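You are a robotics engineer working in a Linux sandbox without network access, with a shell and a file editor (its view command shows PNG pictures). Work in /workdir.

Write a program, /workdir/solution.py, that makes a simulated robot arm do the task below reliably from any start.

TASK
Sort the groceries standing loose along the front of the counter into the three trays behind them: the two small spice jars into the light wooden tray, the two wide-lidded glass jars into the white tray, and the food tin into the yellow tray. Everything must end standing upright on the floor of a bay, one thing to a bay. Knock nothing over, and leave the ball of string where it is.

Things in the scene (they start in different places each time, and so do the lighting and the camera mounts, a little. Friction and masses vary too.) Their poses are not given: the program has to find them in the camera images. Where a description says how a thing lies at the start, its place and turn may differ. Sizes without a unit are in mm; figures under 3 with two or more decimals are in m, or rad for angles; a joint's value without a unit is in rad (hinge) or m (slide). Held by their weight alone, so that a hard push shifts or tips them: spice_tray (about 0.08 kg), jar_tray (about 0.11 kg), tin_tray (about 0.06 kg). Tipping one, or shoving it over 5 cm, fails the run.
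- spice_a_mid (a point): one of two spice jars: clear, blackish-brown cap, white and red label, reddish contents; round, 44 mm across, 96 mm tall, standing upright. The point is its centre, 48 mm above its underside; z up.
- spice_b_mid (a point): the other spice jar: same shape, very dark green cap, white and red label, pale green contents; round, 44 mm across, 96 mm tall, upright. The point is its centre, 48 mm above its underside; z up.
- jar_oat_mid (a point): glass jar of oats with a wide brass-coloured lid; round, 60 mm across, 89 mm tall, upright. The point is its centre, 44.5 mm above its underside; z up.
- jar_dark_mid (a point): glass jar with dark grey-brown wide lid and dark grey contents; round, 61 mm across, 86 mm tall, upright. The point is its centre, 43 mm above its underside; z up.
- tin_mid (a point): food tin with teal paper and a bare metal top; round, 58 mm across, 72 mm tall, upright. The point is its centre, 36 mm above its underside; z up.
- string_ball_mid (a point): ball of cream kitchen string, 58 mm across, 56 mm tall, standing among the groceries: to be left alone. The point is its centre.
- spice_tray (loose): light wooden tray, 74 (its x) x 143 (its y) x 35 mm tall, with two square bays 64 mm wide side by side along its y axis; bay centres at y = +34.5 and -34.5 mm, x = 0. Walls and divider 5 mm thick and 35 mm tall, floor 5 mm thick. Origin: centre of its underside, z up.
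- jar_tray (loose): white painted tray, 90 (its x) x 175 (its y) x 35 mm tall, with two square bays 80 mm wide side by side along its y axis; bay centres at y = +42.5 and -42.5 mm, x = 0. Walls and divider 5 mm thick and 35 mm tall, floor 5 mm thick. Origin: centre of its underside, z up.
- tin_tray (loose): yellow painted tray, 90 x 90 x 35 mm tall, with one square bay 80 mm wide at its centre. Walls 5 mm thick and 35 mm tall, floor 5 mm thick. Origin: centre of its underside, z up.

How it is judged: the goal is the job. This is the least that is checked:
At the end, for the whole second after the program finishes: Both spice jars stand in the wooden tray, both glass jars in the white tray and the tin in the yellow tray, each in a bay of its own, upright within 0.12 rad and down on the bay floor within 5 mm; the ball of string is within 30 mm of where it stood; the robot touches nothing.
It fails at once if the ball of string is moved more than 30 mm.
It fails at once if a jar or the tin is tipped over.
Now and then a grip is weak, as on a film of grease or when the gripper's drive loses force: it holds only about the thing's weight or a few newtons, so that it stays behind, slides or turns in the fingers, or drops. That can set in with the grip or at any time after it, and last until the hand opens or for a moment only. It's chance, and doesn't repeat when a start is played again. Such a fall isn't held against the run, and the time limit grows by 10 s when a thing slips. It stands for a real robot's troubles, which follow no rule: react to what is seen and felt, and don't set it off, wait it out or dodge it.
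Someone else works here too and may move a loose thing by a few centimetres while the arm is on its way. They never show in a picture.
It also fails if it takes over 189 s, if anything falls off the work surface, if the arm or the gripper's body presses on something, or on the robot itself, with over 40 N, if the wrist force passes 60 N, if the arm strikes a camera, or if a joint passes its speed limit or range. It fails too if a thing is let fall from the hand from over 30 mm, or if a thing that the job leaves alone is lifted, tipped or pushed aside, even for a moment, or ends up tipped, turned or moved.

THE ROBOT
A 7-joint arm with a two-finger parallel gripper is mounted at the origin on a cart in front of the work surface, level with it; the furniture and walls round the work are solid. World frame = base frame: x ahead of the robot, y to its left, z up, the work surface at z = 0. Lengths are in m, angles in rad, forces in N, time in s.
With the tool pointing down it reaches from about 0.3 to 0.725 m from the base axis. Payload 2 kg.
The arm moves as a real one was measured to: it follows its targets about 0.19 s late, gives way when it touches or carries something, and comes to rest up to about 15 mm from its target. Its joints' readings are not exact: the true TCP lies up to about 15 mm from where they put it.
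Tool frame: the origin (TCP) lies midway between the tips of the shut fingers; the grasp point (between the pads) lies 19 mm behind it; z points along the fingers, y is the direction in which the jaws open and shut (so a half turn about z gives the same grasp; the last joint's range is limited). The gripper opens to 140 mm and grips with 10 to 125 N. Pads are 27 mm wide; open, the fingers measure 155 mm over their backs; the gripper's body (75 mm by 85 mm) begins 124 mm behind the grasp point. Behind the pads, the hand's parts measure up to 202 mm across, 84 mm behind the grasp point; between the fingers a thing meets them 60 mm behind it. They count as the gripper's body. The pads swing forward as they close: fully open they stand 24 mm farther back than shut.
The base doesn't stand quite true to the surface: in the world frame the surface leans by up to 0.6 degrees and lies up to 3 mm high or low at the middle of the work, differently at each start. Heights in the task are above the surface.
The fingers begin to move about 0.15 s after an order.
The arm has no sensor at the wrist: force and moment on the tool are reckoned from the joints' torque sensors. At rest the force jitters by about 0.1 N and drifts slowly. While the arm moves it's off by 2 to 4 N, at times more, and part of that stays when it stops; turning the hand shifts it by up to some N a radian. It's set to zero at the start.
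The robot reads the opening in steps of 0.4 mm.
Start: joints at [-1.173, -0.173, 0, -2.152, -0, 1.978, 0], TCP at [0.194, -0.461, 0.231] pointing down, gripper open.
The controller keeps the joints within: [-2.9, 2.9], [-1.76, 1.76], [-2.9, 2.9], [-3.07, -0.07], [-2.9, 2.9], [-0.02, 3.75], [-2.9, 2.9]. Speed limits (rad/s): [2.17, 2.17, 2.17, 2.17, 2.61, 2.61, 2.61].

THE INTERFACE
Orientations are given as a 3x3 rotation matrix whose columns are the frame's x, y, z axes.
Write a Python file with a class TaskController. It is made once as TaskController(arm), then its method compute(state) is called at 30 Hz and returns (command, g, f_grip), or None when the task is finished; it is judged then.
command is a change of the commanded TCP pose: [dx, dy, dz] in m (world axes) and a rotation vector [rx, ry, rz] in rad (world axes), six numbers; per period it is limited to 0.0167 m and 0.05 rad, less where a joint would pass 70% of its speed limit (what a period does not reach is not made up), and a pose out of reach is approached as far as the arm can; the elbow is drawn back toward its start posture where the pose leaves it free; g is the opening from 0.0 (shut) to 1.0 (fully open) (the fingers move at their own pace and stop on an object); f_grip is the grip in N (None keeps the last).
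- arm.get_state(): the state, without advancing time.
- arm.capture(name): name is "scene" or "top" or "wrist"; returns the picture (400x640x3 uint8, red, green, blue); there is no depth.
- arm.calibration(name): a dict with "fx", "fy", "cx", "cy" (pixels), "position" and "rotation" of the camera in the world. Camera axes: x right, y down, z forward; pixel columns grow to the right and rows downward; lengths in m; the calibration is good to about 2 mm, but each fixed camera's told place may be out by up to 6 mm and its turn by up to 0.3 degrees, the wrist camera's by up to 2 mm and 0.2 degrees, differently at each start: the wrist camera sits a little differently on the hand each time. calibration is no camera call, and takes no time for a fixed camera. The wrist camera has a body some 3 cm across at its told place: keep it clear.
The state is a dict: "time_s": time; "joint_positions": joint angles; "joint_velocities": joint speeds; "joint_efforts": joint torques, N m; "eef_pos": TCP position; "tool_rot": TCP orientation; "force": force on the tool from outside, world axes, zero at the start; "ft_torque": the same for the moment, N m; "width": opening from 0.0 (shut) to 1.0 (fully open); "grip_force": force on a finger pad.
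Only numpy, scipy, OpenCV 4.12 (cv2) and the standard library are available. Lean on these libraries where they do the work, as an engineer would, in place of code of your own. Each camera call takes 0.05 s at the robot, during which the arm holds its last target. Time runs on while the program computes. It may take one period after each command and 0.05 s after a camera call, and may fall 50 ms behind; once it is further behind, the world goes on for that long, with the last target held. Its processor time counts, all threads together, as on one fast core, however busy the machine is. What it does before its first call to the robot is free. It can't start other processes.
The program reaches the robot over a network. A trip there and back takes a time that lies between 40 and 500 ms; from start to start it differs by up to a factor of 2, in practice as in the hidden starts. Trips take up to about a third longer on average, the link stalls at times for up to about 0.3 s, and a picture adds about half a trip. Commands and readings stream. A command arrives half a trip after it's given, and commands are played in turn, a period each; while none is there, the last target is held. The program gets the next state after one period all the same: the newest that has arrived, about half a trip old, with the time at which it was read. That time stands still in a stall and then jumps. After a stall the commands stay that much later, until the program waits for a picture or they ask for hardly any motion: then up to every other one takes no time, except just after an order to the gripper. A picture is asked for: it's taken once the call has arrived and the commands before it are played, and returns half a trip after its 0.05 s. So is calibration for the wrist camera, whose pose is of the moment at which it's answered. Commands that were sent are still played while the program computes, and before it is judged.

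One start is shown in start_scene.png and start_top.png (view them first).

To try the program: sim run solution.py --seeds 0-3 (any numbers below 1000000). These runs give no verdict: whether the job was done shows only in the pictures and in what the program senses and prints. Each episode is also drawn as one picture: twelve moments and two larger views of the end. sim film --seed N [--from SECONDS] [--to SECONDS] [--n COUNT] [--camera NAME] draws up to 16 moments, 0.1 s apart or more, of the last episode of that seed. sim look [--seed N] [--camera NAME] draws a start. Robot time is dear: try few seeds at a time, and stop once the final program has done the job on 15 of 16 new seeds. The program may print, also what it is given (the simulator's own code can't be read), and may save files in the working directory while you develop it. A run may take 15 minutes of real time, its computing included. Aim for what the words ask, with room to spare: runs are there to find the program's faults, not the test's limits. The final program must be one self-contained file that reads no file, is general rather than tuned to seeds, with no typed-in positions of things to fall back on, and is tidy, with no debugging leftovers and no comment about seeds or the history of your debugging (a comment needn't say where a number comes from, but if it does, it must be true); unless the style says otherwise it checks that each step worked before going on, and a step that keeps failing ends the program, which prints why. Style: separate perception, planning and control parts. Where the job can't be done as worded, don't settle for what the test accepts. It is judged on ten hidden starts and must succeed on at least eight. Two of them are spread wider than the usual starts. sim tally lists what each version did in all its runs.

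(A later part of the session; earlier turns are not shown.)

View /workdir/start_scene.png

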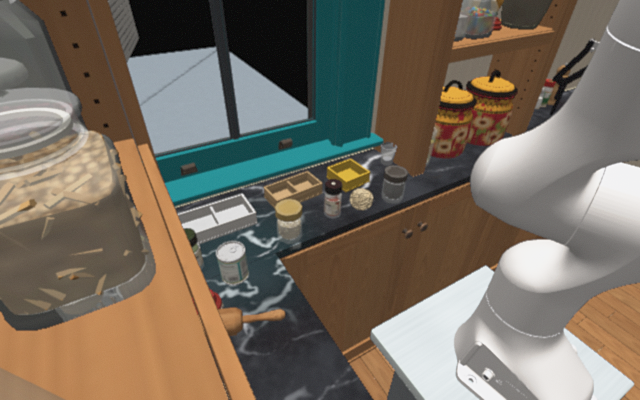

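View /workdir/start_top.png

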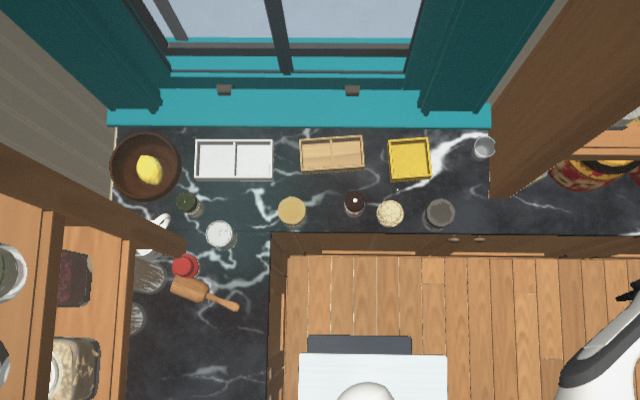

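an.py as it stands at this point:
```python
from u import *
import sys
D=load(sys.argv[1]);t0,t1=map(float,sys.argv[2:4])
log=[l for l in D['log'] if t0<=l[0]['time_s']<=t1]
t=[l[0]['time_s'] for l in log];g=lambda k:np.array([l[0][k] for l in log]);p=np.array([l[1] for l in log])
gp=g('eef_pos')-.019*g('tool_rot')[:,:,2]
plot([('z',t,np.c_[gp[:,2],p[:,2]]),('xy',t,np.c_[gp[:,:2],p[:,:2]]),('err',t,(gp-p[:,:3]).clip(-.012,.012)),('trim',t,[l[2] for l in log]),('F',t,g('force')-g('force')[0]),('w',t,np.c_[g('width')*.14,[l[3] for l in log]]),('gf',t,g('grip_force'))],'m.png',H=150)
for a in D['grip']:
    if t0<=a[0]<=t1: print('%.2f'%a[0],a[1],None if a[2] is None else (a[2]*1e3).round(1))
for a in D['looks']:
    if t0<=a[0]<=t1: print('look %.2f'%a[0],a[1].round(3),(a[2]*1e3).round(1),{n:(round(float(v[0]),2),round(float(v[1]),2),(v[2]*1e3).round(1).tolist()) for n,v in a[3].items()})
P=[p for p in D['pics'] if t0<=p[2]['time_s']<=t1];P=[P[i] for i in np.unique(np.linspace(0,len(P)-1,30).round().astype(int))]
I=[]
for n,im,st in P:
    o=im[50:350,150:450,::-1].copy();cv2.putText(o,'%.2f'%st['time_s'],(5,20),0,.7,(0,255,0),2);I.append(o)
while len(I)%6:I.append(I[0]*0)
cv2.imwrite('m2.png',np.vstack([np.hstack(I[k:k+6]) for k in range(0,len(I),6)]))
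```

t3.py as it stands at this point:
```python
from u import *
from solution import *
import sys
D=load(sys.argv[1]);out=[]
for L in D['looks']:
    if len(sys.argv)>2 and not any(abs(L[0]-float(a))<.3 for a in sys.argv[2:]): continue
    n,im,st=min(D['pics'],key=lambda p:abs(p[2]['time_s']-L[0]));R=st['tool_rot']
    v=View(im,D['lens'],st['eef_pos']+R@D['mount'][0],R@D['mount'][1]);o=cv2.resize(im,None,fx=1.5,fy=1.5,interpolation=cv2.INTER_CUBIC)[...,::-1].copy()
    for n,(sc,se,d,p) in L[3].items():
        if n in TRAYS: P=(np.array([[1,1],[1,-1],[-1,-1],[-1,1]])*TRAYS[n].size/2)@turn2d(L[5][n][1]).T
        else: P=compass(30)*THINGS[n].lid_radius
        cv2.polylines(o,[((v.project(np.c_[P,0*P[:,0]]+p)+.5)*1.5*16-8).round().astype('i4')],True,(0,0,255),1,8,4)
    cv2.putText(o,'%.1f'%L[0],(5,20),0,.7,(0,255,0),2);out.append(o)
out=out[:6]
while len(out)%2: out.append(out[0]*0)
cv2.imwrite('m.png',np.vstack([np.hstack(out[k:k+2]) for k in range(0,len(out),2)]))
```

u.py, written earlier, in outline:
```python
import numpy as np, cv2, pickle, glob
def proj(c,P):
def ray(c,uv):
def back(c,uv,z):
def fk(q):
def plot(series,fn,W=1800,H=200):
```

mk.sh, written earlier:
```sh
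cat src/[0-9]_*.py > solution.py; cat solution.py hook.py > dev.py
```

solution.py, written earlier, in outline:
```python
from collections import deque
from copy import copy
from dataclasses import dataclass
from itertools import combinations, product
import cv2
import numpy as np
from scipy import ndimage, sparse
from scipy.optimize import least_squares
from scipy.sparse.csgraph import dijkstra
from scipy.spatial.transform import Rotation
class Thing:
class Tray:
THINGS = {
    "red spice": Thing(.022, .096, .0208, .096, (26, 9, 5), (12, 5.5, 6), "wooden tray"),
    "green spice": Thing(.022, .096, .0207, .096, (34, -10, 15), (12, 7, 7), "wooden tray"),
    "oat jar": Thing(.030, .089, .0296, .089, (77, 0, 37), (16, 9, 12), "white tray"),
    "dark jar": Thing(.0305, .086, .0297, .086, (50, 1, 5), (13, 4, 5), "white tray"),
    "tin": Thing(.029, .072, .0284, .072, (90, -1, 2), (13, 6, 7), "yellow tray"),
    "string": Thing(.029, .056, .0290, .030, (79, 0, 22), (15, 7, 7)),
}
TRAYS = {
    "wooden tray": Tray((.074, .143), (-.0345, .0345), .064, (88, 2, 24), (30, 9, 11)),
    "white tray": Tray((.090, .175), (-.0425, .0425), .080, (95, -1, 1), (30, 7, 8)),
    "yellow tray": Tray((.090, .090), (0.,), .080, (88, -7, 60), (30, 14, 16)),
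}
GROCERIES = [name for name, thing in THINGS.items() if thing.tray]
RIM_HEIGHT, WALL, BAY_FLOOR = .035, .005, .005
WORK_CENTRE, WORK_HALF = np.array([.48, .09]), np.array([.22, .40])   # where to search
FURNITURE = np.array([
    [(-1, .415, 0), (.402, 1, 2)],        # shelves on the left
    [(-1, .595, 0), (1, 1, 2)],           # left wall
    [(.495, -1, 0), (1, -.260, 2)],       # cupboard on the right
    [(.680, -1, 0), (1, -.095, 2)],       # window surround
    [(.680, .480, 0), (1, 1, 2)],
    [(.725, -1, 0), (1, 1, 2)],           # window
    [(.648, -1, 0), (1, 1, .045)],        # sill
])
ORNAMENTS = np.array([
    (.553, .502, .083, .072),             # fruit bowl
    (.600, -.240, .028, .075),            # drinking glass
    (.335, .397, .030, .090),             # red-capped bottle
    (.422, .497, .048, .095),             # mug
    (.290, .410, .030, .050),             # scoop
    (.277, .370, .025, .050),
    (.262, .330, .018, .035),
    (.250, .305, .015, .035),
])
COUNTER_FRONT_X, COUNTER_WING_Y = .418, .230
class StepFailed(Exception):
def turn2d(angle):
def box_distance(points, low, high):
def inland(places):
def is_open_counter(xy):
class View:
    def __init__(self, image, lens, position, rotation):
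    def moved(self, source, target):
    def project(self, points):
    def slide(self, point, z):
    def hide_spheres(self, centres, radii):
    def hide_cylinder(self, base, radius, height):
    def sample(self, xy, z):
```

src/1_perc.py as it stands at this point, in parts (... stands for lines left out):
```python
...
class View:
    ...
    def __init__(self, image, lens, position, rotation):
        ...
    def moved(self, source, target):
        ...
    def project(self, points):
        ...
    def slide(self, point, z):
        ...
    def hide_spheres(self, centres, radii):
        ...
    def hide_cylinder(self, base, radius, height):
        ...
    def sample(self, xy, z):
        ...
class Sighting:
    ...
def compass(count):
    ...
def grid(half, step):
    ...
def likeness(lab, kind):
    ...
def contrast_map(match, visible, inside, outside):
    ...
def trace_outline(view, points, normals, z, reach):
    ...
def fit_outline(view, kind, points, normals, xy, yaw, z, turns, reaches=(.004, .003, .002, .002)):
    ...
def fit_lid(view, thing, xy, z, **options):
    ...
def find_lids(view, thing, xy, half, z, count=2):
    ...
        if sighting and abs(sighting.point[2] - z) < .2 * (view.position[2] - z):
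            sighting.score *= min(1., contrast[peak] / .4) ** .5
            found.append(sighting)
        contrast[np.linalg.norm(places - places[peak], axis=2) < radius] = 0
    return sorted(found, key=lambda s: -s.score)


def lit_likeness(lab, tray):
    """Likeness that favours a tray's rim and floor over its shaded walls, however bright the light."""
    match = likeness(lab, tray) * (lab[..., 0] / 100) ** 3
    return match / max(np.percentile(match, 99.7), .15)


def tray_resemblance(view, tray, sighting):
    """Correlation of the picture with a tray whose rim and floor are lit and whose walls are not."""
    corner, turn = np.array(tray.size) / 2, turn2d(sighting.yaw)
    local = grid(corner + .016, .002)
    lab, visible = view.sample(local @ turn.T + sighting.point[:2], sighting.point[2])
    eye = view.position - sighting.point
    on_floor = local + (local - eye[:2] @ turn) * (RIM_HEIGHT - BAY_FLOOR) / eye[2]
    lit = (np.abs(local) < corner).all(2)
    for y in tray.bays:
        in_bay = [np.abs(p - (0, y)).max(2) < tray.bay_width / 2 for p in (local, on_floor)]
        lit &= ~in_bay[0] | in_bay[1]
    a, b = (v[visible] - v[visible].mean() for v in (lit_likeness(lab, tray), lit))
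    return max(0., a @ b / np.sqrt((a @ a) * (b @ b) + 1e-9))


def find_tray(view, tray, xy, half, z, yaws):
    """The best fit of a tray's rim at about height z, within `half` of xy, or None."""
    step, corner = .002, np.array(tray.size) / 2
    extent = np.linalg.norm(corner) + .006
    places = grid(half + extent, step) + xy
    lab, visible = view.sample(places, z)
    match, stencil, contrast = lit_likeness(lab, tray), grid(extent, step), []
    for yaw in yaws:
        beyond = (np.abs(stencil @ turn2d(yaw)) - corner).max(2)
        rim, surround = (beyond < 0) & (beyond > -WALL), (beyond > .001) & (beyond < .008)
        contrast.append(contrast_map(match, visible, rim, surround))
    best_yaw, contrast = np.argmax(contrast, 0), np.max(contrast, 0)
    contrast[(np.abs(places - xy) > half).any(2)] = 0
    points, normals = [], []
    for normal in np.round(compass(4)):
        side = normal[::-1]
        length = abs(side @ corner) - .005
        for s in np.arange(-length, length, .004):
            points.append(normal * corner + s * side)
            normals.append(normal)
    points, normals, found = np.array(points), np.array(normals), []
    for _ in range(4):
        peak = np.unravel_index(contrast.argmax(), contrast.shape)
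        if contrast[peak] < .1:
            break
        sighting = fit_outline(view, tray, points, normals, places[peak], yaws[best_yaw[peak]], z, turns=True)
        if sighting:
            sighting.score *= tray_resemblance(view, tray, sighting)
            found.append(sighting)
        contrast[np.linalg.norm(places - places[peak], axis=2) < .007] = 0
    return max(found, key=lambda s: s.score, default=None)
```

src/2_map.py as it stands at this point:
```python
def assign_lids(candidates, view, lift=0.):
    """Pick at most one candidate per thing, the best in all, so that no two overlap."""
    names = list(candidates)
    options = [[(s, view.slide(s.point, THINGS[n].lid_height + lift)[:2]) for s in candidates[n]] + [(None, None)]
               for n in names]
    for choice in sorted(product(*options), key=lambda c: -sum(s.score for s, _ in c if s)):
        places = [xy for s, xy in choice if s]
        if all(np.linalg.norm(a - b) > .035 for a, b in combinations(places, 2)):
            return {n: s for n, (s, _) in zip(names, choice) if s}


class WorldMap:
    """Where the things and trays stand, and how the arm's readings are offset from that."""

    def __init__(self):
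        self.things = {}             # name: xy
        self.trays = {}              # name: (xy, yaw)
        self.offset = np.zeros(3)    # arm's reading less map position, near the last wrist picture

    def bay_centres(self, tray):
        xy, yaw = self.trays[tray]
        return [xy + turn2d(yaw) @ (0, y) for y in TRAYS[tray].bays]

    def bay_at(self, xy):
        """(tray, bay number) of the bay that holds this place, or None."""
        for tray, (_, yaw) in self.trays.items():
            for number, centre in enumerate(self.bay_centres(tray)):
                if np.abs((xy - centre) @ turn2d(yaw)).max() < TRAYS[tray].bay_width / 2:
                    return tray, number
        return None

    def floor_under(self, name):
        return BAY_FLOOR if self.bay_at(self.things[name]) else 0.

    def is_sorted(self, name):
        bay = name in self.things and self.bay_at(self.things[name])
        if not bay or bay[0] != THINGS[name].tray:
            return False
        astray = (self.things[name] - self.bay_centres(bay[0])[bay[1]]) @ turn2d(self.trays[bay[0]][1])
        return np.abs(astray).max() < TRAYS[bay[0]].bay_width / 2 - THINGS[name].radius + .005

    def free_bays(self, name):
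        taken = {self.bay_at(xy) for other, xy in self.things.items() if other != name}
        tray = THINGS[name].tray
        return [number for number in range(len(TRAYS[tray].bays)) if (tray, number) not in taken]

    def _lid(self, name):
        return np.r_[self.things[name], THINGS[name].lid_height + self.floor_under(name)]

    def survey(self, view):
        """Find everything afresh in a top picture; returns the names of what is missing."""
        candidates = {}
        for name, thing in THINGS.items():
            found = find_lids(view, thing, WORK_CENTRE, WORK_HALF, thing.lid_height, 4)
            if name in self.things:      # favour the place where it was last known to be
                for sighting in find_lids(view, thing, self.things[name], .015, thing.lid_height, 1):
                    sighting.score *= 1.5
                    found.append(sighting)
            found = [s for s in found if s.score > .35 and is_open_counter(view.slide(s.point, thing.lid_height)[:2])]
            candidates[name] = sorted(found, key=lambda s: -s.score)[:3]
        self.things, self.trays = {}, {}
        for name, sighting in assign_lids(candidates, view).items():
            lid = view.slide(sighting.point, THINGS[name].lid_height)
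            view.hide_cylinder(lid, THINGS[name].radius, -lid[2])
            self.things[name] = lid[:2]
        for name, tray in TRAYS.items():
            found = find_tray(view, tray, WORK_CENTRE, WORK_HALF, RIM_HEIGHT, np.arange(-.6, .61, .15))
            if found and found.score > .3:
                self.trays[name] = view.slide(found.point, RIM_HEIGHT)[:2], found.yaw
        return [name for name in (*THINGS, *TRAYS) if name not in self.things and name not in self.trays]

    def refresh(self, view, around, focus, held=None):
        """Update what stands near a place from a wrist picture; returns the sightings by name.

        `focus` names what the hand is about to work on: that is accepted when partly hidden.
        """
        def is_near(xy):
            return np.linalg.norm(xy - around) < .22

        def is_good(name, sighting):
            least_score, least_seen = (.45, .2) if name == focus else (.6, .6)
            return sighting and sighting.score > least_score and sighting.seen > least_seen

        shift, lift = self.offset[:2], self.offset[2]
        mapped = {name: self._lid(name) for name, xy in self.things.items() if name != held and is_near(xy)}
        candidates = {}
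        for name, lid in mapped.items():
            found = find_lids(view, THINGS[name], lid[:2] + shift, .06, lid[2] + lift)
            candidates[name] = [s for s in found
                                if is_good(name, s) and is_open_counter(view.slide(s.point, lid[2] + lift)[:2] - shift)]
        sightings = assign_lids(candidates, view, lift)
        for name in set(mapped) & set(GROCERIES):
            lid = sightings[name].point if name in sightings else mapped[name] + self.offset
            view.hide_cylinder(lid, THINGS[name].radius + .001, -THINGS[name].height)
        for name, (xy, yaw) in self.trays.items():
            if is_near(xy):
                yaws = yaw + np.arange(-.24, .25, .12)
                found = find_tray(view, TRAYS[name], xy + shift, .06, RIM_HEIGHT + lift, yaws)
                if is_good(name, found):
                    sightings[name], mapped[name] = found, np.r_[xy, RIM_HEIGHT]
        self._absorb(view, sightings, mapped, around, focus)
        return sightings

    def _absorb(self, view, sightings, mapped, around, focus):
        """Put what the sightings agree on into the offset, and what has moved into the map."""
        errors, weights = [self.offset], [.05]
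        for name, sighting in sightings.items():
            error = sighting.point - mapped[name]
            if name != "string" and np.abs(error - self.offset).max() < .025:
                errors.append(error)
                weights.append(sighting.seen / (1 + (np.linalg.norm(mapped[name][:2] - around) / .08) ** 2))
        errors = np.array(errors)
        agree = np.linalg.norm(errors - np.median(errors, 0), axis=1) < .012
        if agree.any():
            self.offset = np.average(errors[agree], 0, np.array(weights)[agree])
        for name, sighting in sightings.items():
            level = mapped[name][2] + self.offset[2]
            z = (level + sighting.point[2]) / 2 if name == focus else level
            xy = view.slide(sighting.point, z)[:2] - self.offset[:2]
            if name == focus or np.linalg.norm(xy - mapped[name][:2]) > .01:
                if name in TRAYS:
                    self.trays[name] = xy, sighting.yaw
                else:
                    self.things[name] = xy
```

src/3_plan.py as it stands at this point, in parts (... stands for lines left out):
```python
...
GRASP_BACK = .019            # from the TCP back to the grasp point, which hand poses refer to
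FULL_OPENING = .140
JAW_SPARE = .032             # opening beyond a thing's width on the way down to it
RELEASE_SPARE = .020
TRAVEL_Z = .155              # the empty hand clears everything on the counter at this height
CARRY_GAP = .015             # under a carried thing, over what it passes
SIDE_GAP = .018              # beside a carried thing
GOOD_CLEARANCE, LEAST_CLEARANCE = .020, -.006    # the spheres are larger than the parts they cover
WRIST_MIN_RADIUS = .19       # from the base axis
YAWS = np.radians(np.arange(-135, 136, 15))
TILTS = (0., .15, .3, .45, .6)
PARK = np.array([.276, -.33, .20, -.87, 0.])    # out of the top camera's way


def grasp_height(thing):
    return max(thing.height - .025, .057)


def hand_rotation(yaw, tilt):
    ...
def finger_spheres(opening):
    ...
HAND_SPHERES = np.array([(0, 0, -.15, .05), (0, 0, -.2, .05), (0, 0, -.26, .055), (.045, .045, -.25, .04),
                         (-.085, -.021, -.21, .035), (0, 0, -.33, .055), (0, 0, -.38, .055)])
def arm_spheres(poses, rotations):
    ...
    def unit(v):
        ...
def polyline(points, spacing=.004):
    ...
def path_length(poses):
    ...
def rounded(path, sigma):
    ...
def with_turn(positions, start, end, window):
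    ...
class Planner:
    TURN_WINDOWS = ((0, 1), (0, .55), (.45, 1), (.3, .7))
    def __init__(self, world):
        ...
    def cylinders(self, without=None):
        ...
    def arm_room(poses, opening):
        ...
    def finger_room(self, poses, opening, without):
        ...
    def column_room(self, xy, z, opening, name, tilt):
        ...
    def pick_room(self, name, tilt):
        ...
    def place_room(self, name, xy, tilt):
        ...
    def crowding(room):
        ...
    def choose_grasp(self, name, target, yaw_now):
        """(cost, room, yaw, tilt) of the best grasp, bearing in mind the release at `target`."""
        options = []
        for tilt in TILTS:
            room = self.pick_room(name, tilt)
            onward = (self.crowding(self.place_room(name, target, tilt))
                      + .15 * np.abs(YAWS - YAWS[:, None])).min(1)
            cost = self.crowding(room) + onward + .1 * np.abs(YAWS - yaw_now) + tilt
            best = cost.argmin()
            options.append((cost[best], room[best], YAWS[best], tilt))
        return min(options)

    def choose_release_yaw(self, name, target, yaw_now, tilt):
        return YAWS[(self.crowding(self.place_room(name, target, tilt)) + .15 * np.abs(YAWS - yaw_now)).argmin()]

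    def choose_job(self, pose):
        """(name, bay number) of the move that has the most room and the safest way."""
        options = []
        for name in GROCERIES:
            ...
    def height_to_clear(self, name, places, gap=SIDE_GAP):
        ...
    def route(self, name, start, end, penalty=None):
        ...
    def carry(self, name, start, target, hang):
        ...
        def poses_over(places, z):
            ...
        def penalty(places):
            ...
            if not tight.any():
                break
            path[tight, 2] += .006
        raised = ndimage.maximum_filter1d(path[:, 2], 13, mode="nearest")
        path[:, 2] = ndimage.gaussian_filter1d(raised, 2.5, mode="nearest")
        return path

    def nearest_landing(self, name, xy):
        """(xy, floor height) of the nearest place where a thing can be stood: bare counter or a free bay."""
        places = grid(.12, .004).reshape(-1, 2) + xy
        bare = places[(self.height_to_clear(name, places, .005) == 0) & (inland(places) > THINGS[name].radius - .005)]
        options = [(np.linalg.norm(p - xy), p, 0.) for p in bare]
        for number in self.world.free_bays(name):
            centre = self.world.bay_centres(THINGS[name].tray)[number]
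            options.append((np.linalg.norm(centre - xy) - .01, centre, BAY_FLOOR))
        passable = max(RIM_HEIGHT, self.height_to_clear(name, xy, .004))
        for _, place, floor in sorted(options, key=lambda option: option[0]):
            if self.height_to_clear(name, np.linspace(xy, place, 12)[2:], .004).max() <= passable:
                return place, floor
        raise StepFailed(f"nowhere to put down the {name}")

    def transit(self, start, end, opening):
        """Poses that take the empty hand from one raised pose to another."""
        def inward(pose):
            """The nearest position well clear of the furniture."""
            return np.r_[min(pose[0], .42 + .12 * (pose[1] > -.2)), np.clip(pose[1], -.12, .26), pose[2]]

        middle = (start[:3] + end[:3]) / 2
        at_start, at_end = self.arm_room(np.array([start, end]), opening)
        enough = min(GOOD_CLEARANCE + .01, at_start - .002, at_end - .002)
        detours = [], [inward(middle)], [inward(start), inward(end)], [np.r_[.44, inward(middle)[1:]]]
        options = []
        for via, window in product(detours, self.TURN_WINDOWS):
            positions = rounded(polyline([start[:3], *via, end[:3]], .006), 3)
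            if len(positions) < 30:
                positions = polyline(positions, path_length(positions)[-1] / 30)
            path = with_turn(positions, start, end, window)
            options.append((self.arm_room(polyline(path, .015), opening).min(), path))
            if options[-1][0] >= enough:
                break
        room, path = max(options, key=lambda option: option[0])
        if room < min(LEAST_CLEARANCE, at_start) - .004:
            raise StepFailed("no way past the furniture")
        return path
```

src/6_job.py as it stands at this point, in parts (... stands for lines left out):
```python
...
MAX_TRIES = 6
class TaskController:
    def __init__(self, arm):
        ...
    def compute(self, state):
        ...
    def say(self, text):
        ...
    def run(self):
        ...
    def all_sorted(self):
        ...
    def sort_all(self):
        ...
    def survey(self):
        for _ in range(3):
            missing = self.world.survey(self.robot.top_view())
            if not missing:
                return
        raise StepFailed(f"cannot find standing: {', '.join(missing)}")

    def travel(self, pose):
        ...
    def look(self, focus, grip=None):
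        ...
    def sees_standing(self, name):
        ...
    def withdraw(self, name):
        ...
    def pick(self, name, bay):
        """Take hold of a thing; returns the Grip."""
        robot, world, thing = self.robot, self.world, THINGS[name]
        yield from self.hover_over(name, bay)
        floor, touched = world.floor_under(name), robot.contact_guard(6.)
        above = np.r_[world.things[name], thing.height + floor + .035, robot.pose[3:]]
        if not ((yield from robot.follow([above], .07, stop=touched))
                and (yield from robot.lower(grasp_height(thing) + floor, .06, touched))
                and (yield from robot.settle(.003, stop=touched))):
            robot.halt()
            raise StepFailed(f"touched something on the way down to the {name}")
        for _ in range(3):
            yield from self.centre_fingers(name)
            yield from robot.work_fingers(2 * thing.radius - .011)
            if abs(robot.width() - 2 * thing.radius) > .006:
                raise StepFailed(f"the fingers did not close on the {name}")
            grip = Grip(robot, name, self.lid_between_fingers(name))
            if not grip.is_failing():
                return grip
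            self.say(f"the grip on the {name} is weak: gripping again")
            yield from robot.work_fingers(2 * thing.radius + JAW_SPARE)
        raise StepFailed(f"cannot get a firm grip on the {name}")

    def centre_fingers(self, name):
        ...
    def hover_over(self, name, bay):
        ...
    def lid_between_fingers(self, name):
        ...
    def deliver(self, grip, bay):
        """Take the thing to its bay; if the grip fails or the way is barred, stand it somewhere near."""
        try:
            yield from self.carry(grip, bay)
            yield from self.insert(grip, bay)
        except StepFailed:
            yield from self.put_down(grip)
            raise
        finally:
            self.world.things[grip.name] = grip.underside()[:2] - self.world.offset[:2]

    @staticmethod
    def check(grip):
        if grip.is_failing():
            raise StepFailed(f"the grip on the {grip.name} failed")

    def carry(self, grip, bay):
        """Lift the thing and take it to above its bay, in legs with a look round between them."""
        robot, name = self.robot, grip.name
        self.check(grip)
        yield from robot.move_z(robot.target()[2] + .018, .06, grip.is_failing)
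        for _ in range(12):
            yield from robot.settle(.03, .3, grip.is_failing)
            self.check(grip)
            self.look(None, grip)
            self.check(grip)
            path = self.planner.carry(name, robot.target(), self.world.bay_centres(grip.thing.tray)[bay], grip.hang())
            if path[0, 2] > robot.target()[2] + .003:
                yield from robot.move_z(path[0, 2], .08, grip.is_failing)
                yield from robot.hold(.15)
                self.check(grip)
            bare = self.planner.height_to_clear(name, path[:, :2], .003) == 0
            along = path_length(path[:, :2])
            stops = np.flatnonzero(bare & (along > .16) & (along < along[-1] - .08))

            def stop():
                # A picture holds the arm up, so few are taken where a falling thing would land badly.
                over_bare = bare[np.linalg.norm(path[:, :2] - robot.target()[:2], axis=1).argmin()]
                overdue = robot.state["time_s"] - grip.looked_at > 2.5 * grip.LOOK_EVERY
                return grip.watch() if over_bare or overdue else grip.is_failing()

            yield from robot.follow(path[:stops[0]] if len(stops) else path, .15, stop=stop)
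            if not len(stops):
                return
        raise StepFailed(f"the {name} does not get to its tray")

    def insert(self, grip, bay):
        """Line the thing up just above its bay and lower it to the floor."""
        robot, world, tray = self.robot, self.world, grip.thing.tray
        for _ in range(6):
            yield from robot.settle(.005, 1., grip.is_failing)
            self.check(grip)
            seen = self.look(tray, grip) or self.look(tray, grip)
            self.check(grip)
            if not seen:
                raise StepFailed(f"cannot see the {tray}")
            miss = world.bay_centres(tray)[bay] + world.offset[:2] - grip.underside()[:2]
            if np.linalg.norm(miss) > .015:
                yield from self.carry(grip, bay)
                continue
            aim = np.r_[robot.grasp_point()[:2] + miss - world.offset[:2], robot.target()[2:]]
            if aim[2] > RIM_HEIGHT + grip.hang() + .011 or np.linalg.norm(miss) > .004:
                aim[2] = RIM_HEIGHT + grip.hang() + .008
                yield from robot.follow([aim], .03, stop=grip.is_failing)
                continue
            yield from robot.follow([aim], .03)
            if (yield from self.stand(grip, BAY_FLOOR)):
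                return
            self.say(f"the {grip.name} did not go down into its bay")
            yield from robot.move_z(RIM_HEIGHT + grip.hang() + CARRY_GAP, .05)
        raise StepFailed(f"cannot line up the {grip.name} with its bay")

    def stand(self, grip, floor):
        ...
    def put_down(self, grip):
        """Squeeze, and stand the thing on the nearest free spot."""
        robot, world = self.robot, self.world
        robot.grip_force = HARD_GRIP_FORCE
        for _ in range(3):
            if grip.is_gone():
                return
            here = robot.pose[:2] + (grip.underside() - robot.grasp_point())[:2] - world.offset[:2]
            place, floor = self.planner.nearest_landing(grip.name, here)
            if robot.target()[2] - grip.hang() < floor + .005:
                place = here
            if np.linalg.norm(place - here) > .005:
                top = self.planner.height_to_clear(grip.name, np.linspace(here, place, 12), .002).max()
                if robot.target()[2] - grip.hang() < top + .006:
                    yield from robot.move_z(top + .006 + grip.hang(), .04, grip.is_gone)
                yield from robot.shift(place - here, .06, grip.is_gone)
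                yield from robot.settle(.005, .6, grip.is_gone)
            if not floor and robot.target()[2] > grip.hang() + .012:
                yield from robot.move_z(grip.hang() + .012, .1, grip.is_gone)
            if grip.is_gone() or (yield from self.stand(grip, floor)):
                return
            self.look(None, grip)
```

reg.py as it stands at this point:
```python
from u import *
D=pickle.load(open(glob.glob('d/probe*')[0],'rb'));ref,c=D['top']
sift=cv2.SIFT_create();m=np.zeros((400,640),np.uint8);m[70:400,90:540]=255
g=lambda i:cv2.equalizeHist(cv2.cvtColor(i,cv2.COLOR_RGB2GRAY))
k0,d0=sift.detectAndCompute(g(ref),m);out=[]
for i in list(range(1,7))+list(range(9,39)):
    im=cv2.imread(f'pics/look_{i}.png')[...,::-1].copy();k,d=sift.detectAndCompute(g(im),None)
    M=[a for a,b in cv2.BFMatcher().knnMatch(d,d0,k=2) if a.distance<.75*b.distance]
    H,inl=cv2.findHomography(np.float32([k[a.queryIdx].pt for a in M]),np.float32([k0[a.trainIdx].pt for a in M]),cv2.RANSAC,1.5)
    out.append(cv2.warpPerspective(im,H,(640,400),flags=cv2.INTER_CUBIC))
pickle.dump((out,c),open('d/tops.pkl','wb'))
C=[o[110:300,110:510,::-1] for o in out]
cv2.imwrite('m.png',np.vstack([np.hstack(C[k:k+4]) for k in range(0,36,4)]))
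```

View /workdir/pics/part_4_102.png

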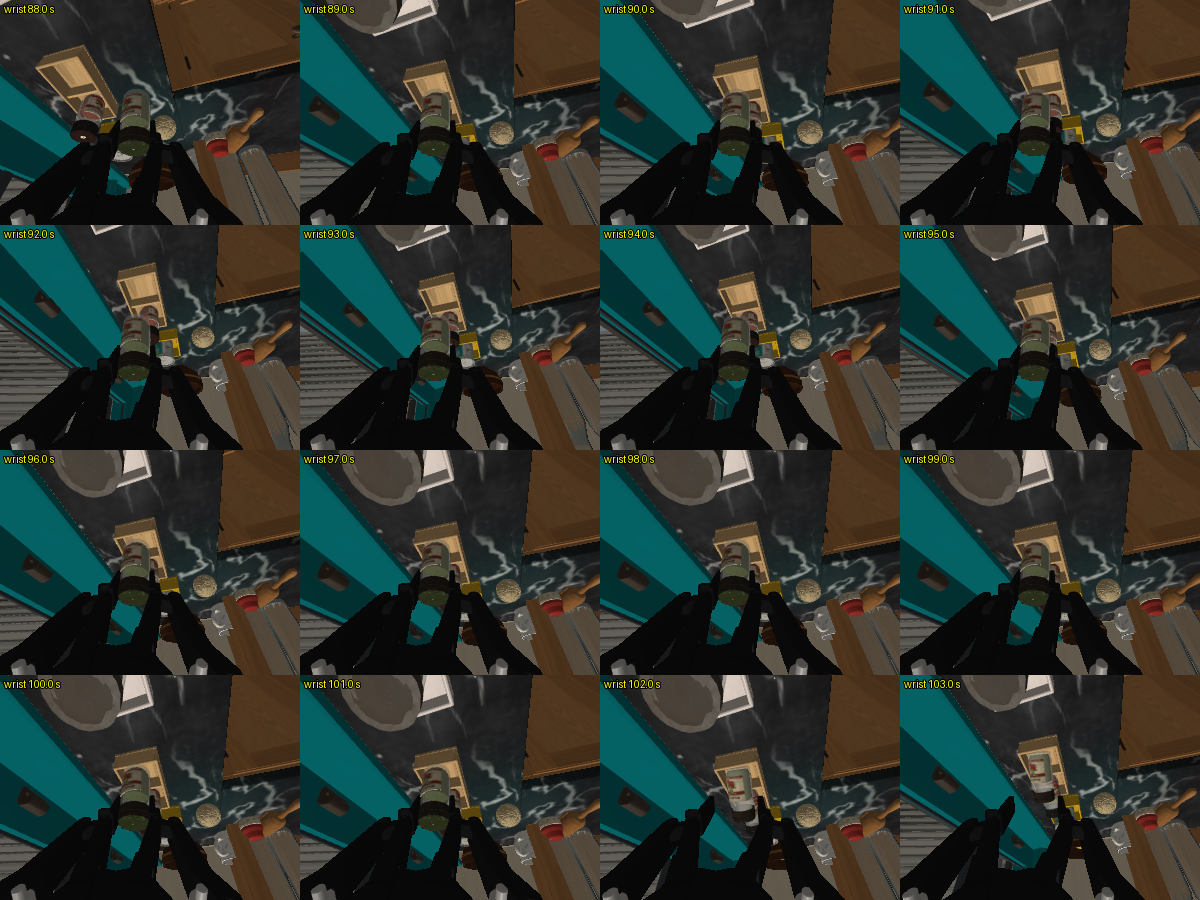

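```bash
cd /workdir; sim run dev.py --seeds 102 | grep -v "stands in\|printed"; f=$(ls -t d/run*.pkl | head -1); python3 an.py $f 76 112 | grep look | cut -c1-260; python3 t3.py $f $(python3 -c "
import pickle;print(*[l[0] for l in pickle.load(open('$f','rb'))['looks'] if l[1][4]>.4][2:8])")
```

View /workdir/m.png

```text
seed 102: ran (112.28 s, 11.2 s of it while the program computed)
  peaks (forces smoothed over 0.04 s; joint_speed as a share of its limit): {'wrist_N': 8.33, 'joint_speed': 0.4}; upsets: ['spice_a was moved 26 mm at 20.8 s']
      46.6 s  [dev] red spice moved [-18.3   9.4]
      99.9 s  cannot see the wooden tray
     109.5 s  giving up: cannot find standing: red spice, green spice
    [dev] log /workdir/d/run_490188.pkl qd (np.float64(1.0518589029893728), 54.8667)
seed 102 drawn, picture: /workdir/pics/film_43_102.png
1 run
look 81.41 [0.483 0.39  0.084 1.309 0.6  ] [ -2.8 -11.4   3.2] {'tin': (0.99, 1.0, [0.0, 0.0]), 'string': (0.76, 1.0, [0.0, 0.0])}
look 84.59 [0.386 0.292 0.131 1.309 0.6  ] [ -9.4 -14.7   6.4] {'tin': (0.94, 1.0, [0.0, 0.0])}
look 87.12 [0.473 0.172 0.132 1.309 0.6  ] [ -3.  -11.4  -2.3] {'red spice': (0.64, 1.0, [0.0, 0.0])}
look 89.84 [0.584 0.125 0.128 1.309 0.6  ] [ -9.  -30.8  -6.7] {'wooden tray': (0.47, 0.66, [-0.6, -1.9])}
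look 90.74 [0.584 0.125 0.146 1.309 0.6  ] [ -9.  -30.8  -6.7] {}
look 92.94 [0.577 0.104 0.195 1.309 0.6  ] [ -9.  -30.8  -6.7] {}
look 93.29 [0.577 0.104 0.195 1.309 0.6  ] [ -9.  -30.8  -6.7] {}
look 96.96 [0.577 0.104 0.109 1.309 0.6  ] [ -9.  -30.8  -6.7] {}
look 98.59 [0.577 0.104 0.109 1.309 0.6  ] [ -9.  -30.8  -6.7] {}
look 99.88 [0.577 0.104 0.109 1.309 0.6  ] [ -9.  -30.8  -6.7] {}
look 102.23 [0.577 0.104 0.155 1.309 0.6  ] [ -9.  -30.8  -6.7] {}
```

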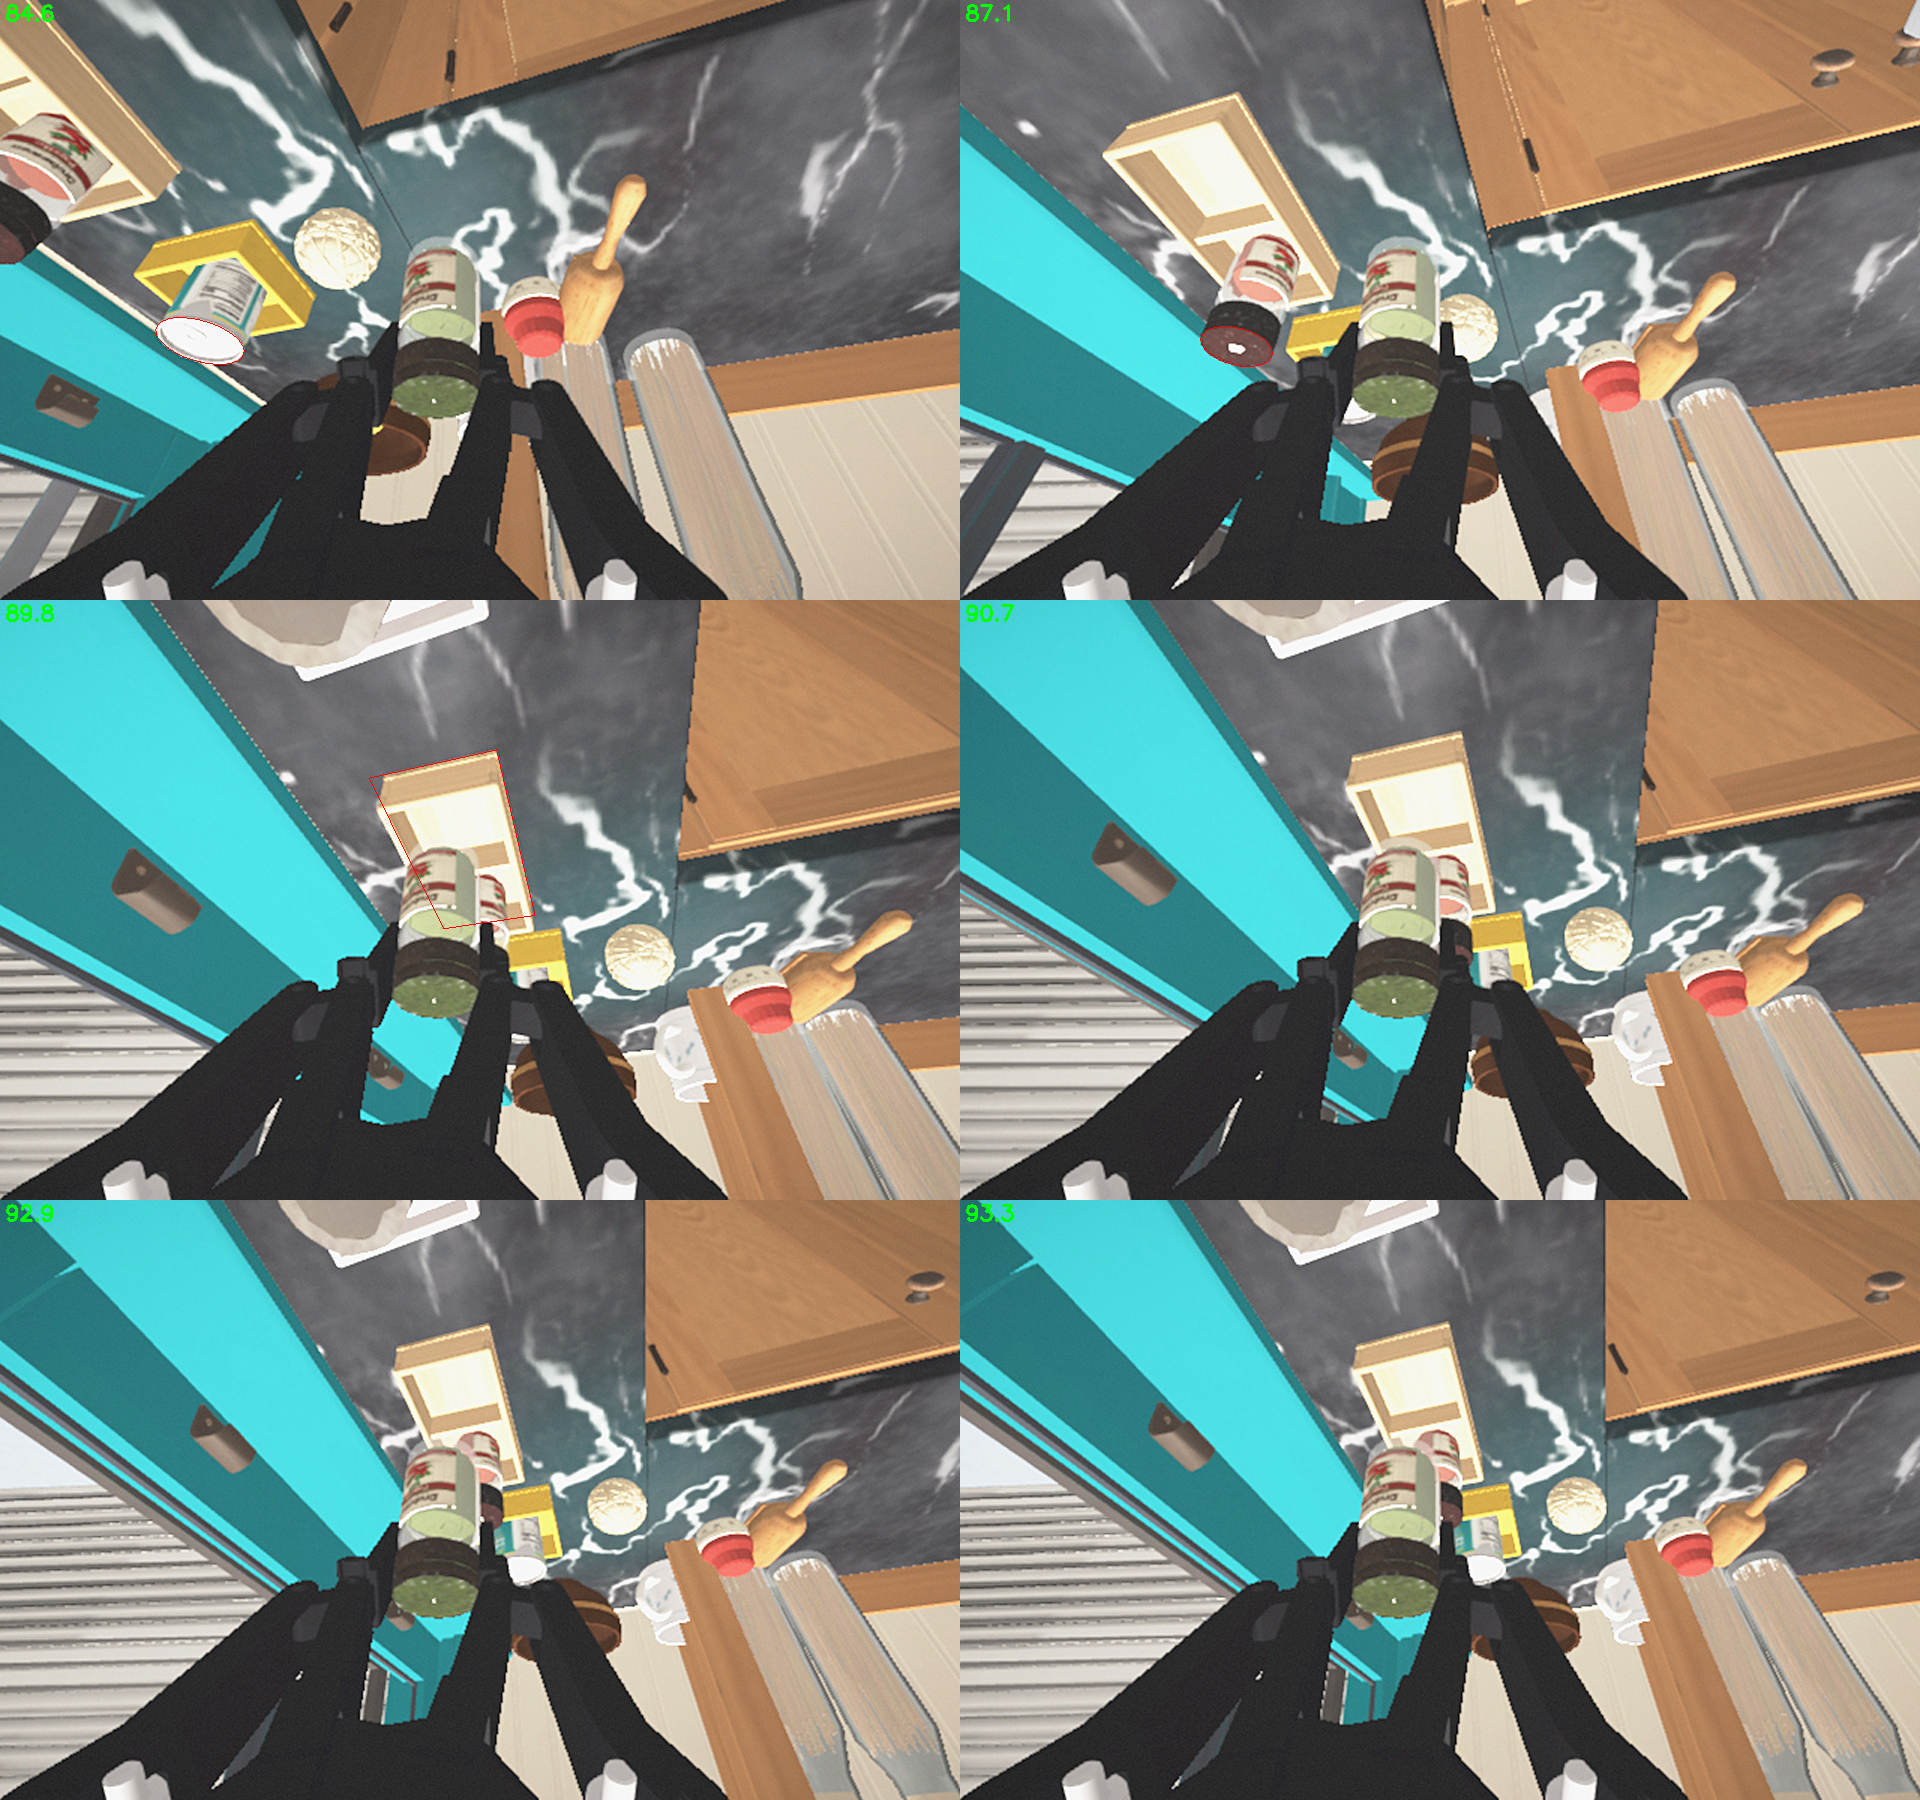

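```bash
cd /workdir; python3 - <<'E'
def sub(f,*pairs):
    s=open(f).read()
    for a,b in pairs:
        assert a in s,(f,a); s=s.replace(a,b)
    open(f,'w').write(s)
def between(f,a,b,new):
    s=open(f).read();i=s.index(a);j=s.index(b,i) if b else len(s);open(f,'w').write(s[:i]+new+s[j:])
between('src/1_perc.py','def lit_likeness','def find_tray','''def lit_likeness(lab, tray):
    """Likeness that favours a tray's rim and floor over its shaded walls, however bright the light."""
    match = np.minimum(2.5 * likeness(lab, tray), 1) * (lab[..., 0] / 100) ** 4
    return match / max(np.percentile(match, 99.7), .15)


def tray_resemblance(view, tray, sighting):
    """Correlation of the picture with a tray whose rim and floor are lit and whose walls are shaded."""
    corner, turn = np.array(tray.size) / 2, turn2d(sighting.yaw)
    local = grid(corner + .03, .002)
    lab, visible = view.sample(local @ turn.T + sighting.point[:2], sighting.point[2])
    eye = view.position - sighting.point

    def below(depth):
        return local + (local - eye[:2] @ turn) * depth / eye[2]

    outline = np.min([box_distance(below(depth), -corner, corner) for depth in np.linspace(0, RIM_HEIGHT, 4)], 0)
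    lit = (np.abs(local) < corner).all(2)
    for y in tray.bays:
        in_bay = [np.abs(p - (0, y)).max(2) < tray.bay_width / 2 for p in (local, below(RIM_HEIGHT - BAY_FLOOR))]
        lit &= ~in_bay[0] | in_bay[1]
    visible &= outline < .012
    a, b = (v[visible] - v[visible].mean() for v in (lit_likeness(lab, tray), .7 * lit + .3 * (outline < 0)))
    return max(0., a @ b / np.sqrt((a @ a) * (b @ b) + 1e-9))


''')
between('src/1_perc.py','    points, normals, found = np.array',None,'''    starts = [(xy, np.median(yaws))]
    for _ in range(4):
        peak = np.unravel_index(contrast.argmax(), contrast.shape)
        if contrast[peak] > .1:
            starts.append((places[peak], yaws[best_yaw[peak]]))
        contrast[np.linalg.norm(places - places[peak], axis=2) < .007] = 0
    fits = [fit_outline(view, tray, np.array(points), np.array(normals), *start, z, turns=True) for start in starts]
    found = [sighting for sighting in fits if sighting]
    for sighting in found:
        sighting.score *= tray_resemblance(view, tray, sighting)
    return max(found, key=lambda s: s.score, default=None)


''')
sub('src/2_map.py',("""            least_score, least_seen = (.45, .2) if name == focus else (.6, .6)
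            return sighting and sighting.score > least_score and sighting.seen > least_seen
""","""            if not sighting:
                return False
            expected = np.linalg.norm(sighting.point - self.offset - mapped[name]) < .012
            return (sighting.score > (.45 if name == focus and expected else .6)
                    and sighting.seen > (.2 if name == focus else .6))
"""),("""                yaws = yaw + np""","""                mapped[name] = np.r_[xy, RIM_HEIGHT]
                yaws = yaw + np"""),("sightings[name], mapped[name] = found, np.r_[xy, RIM_HEIGHT]","sightings[name] = found"))

sub('src/3_plan.py',("TILTS = (0., .15, .3, .45, .6)\n","TILTS = (0., .15, .3)\nSTEEP_TILTS = (.45, .6)      # only to fetch a thing out of a corner: trays are seen too slantwise from these\n"),
("""            options.append((cost[best], room[best], YAWS[best], tilt))
        return min(options)
""","""            options.append((cost[best], room[best], YAWS[best], tilt))
        choice = min(options)
        for tilt in STEEP_TILTS:
            if choice[1] < .012:
                room = self.pick_room(name, tilt)
                best = room.argmax()
                if room[best] > choice[1] + .003:
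                    choice = (self.crowding(room[best]) + 2, room[best], YAWS[best], tilt)
        return choice
"""))
between('src/3_plan.py','    def nearest_landing','    def transit','''    def room_to_stand(self, name, places, yaw, tilt, spare):
        """For each place, the room for a hand that is round a thing standing there."""
        poses = np.c_[places, np.tile((grasp_height(THINGS[name]), yaw, tilt), (len(places), 1))]
        opening = 2 * THINGS[name].radius + spare
        return np.minimum(self.arm_room(poses, opening), self.finger_room(poses, opening, name))

    def staging_place(self, name, pose, target):
        """A place in the open, on the way to `target`, where a thing can be stood and gripped afresh."""
        places = grid(WORK_HALF, .015).reshape(-1, 2) + WORK_CENTRE
        places = places[(self.height_to_clear(name, places, .015) == 0) & (inland(places) > .042)]
        release = self.room_to_stand(name, places, *pose[3:], RELEASE_SPARE)
        regrip = np.max([self.room_to_stand(name, places, yaw, TILTS[1], JAW_SPARE) for yaw in YAWS[3:-3:3]], 0)
        detour = 3 * np.linalg.norm(places - pose[:2], axis=1) + np.linalg.norm(places - target, axis=1)
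        if not len(places):
            raise StepFailed(f"nowhere to stand the {name}")
        return places[(self.crowding(release) + self.crowding(regrip - .01) + detour).argmin()]

    def nearest_landing(self, name, xy, pose, use_bays):
        """(xy, floor height) of the nearest place where a thing can be stood: bare counter or a free bay."""
        places = grid(.12, .006).reshape(-1, 2) + xy
        bare = places[(self.height_to_clear(name, places, .005) == 0) & (inland(places) > THINGS[name].radius - .005)]
        bare = bare[self.room_to_stand(name, bare, *pose[3:], RELEASE_SPARE) > 0]
        options = [(np.linalg.norm(p - xy), p, 0.) for p in bare]
        for number in self.world.free_bays(name) if use_bays else ():
            centre = self.world.bay_centres(THINGS[name].tray)[number]
            options.append((np.linalg.norm(centre - xy) - .01, centre, BAY_FLOOR))
        passable = max(RIM_HEIGHT, self.height_to_clear(name, xy, .004))
        for _, place, floor in sorted(options, key=lambda option: option[0]):
            if self.height_to_clear(name, np.linspace(xy, place, 12)[2:], .004).max() <= passable:
                return place, floor
        raise StepFailed(f"nowhere to put down the {name}")

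''')
sub('src/3_plan.py',("""        release = self.room_to_stand(name, places""","""        if not len(places):
            raise StepFailed(f"nowhere to stand the {name}")
        release = self.room_to_stand(name, places"""),("""        if not len(places):
            raise StepFailed(f"nowhere to stand the {name}")
        return places[""","        return places["))

sub('src/6_job.py',("""        try:
            yield from self.carry(grip, bay)
            yield from self.insert(grip, bay)
""","""        def bay_centre():
            return self.world.bay_centres(grip.thing.tray)[bay]

        try:
            if self.robot.pose[4] > max(TILTS) + .01:
                yield from self.stage(grip, bay_centre())
            else:
                yield from self.carry(grip, bay_centre)
                yield from self.insert(grip, bay_centre)
"""),("""    def carry(self, grip, bay):
        \"\"\"Lift the thing and take it to above its bay, in legs with a look round between them.\"\"\"
""","""    def stage(self, grip, target):
        \"\"\"Stand a thing that was fetched out of a corner in the open, to be gripped again from above.\"\"\"
        place = self.planner.staging_place(grip.name, self.robot.target(), target)
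        yield from self.carry(grip, lambda: place)
        yield from self.robot.settle(.008, .6, grip.is_failing)
        if not (yield from self.stand(grip, 0.)):
            raise StepFailed(f"the {grip.name} did not go down onto the counter")
        self.say(f"the {grip.name} is out of its corner")

    def carry(self, grip, goal):
        \"\"\"Lift the thing and take it to above `goal()`, in legs with a look round between them.\"\"\"
"""),("robot.target(), self.world.bay_centres(grip.thing.tray)[bay], grip.hang())","robot.target(), goal(), grip.hang())"),
("does not get to its tray","does not get to where it should go"),
("def insert(self, grip, bay):","def insert(self, grip, bay_centre):"),("miss = world.bay_centres(tray)[bay] +","miss = bay_centre() +"),("                yield from self.carry(grip, bay)\n","                yield from self.carry(grip, bay_centre)\n"),
("""        for _ in range(3):
            if grip.is_gone():
                return
""","""        for attempt in range(3):
            if grip.is_gone():
                return
            use_bays = grip.failed and attempt == 0      # unchecked by the camera, so only when it is urgent
"""),("""            place, floor = self.planner.nearest_landing(grip.name, here)
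            if robot.target()[2] - grip.hang() < floor + .005:
                place = here
""","""            place, floor = here, BAY_FLOOR if world.bay_at(here) else 0.
            if robot.target()[2] - grip.hang() > floor + .02:
                place, floor = self.planner.nearest_landing(grip.name, here, robot.target(), use_bays)
"""))
E
sh mk.sh; OMP_NUM_THREADS=1 python3 t7.py d/run_490188.pkl d/old/*.pkl | cut -c1-150; python3 t6.py 490188,87.1,wo 490188,89.84,wo 490188,90.74,wo 490188,92.94,wo 490188,84.6,ye 490188,96.96,wo | grep Sight
cat > t14.py <<'E'
from u import *
from solution import *
import time
tops,c=pickle.load(open('d/tops.pkl','rb'))
for k,im in enumerate(tops):
    w=WorldMap();m=w.survey(View(im,c,c['position'],c['rotation']));P=Planner(w)
    pose=np.array([.194,-.461,.25,-1.173,0]);txt='';least=1;tm=0
    while not all(map(w.is_sorted,GROCERIES)):
        n,b=P.choose_job(pose);th=THINGS[n];tg=w.bay_centres(th.tray)[b]
        _,room,yaw,tilt=P.choose_grasp(n,tg,pose[3]);e=np.array([*w.things[n],TRAVEL_Z,yaw,tilt])
        op=2*th.radius+JAW_SPARE;tr=P.transit(pose,e,op);e[2]=grasp_height(th)
        if tilt>.31: t0=time.time();tg=P.staging_place(n,e,tg);txt+=' stage %s %.2f %s->%s r%d %.2fs'%(n,tilt,e[:2].round(2),tg.round(2),room*1e3,time.time()-t0)
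        pa=P.carry(n,e,tg,e[2]);pose=pa[-1].copy();least=min(least,room,P.arm_room(pa,op).min(),P.arm_room(tr,op).min())
        for p in pa[::10]: t0=time.time();P.nearest_landing(n,p[:2],p,False);tm=max(tm,time.time()-t0)
        w.things[n]=tg;pose[2]=TRAVEL_Z
    P.transit(pose,PARK,op);print(k,m,int(least*1e3),'%.2f'%tm,txt)
E
OMP_NUM_THREADS=1 python3 t14.py
```

```text
d/run_490188.pkl 106.7417 survey misses ['red spice', 'green spice']
d/run_490188.pkl 108.1417 survey misses ['red spice', 'green spice']
d/run_490188.pkl 109.5 survey misses ['red spice', 'green spice']
d/run_490188.pkl 92.9417 no wooden tray
d/run_490188.pkl 96.9583 no wooden tray
d/run_490188.pkl 98.5917 no wooden tray
d/run_490188.pkl 99.875 no wooden tray
d/run_490188.pkl 102.2333 no green spice
d/old/run_489191.pkl 53.475 tin False [ 9. -9.] 0.98 0.63
d/old/run_489191.pkl 76.9083 grip red spice [-0.9 -1.6  7.1] 0 5
d/old/run_489764.pkl 104.225 dark jar dz [np.float64(-6.422116742165397), np.float64(0.5644340598335305), np.float64(1.0)]
d/old/run_489764.pkl 88.9917 grip dark jar [0. 0. 0.] 1 46
d/old/run_489764.pkl 90.0083 grip dark jar [ 4.4 -5.1  3.1] 0 46
d/old/run_489764.pkl 90.5417 grip dark jar [ 4.4 -5.1  3.1] 0 46
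d/old/run_489764.pkl 91.0667 grip dark jar [ 4.4 -5.1  3.1] 0 46
d/old/run_489764.pkl 92.1333 grip dark jar [ 4.4 -5.1  3.1] 0 46
d/old/run_489764.pkl 92.6917 grip dark jar [ 4.4 -5.1  3.1] 0 46
d/old/run_489764.pkl 93.275 grip dark jar [ 4.4 -5.1  3.1] 0 46
d/old/run_489764.pkl 93.8167 grip dark jar [ 4.4 -5.1  3.1] 0 46
d/old/run_489764.pkl 94.35 grip dark jar [ 4.4 -5.1  3.1] 0 46
d/old/run_489764.pkl 94.8833 grip dark jar [ 4.4 -5.1  3.1] 0 46
d/old/run_489764.pkl 95.1083 grip dark jar [ 4.4 -5.1  3.1] 0 46
d/old/run_489764.pkl 95.6417 grip dark jar [ 4.4 -5.1  3.1] 0 46
d/old/run_489764.pkl 96.175 grip dark jar [ 4.4 -5.1  3.1] 0 46
d/old/run_489764.pkl 97.2417 grip dark jar [ 4.4 -5.1  3.1] 0 46
d/old/run_489764.pkl 97.975 grip dark jar [ 4.4 -5.1  3.1] 0 46
d/old/run_489764.pkl 98.8917 grip dark jar [ 4.4 -5.1  3.1] 0 46
d/old/run_489764.pkl 101.9 grip dark jar [ 4.4 -5.1  3.1] 0 46
d/old/run_490326.pkl 29.6583 grip oat jar [0.3 0.3 3.5] 0 6
d/old/run_490569.pkl 14.3083 string False [ -6. -11.] 0.61 0.97
d/old/run_490621.pkl 69.4583 grip red spice [ 0.2 -0.5 -6.4] 0 109
dark jar 44 dz -0.2 sd 1.3 score [0.5644 0.7101 0.8686] seen 1.0
green spice 37 dz -0.2 sd 0.9 score [0.5631 0.7076 0.8692] seen 0.9
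hold dark jar 24 dz 1.8 sd 1.4 score [0.2846 0.7351 0.8712] seen 1.0
hold green spice 21 dz 1.9 sd 1.5 score [0.8055 0.8433 0.8954] seen 1.0
hold oat jar 23 dz 2.2 sd 1.9 score [0.7127 0.8204 0.8892] seen 1.0
hold red spice 24 dz 2.0 sd 1.2 score [0.6652 0.8436 0.9752] seen 1.0
hold tin 25 dz 3.1 sd 1.2 score [0.7932 0.8544 0.9267] seen 1.0
oat jar 44 dz -0.4 sd 0.8 score [0.4971 0.8157 0.9543] seen 1.0
red spice 48 dz -0.3 sd 0.8 score [0.6597 0.8499 0.9546] seen 1.0
tin 50 dz 0.7 sd 0.7 score [0.7621 0.8503 0.9519] seen 1.0
white tray 84 dz 1.0 sd 1.2 score [0.7279 0.8678 0.9481] seen 0.28225806451612906
wooden tray 86 dz 0.8 sd 1.0 score [0.6031 0.7613 0.8792] seen 0.33
yellow tray 47 dz 0.6 sd 1.0 score [0.8831 0.8963 0.9174] seen 0.4875
490188,87.1,wo [-0.003  -0.0114 -0.0023] Sighting(point=array([0.577 , 0.1305, 0.0331]), yaw=np.float64(-0.01761407431786008), score=np.float64(0.5021169512062312), seen=np.float64(0.73)) 0.7679418704630286
490188,89.84,wo [-0.009  -0.0308 -0.0067] Sighting(point=array([0.5737, 0.1289, 0.0287]), yaw=np.float64(-0.0208480007383729), score=np.float64(0.46144672297724254), seen=np.float64(0.66)) 0.7389773482643824
490188,90.74,wo [-0.009  -0.0308 -0.0067] Sighting(point=array([0.5735, 0.1282, 0.0294]), yaw=np.float64(-0.022563243141740293), score=np.float64(0.4976200121858928), seen=np.float64(0.7)) 0.756437220408291
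490188,92.94,wo [-0.009  -0.0308 -0.0067] Sighting(point=array([0.5731, 0.1274, 0.0264]), yaw=np.float64(-0.022415587204636864), score=np.float64(0.5096482621688125), seen=np.float64(0.73)) 0.7721333425320044
490188,84.6,ye [-0.0094 -0.0147  0.0064] Sighting(point=array([0.5674, 0.297 , 0.0407]), yaw=np.float64(0.01503442402071955), score=np.float64(0.8388963924920341), seen=np.float64(0.4875)) 0.9190780070831489
490188,96.96,wo [-0.009  -0.0308 -0.0067] Sighting(point=array([0.5723, 0.1311, 0.0253]), yaw=np.float64(-0.020939981187594513), score=np.float64(0.44017109454081876), seen=np.float64(0.48)) 0.6680586154376728
0 [] 19 0.03 
1 [] 20 0.03 
2 [] 21 0.04 
Traceback (most recent call last):
  File "/workdir/t14.py", line 14, in <module>
    for p in pa[::10]: t0=time.time();P.nearest_landing(n,p[:2],p,False);tm=max(tm,time.time()-t0)
                                      ~~~~~~~~~~~~~~~~~^^^^^^^^^^^^^^^^^
  File "/workdir/solution.py", line 746, in nearest_landing
    raise StepFailed(f"nowhere to put down the {name}")
solution.StepFailed: nowhere to put down the dark jar
```

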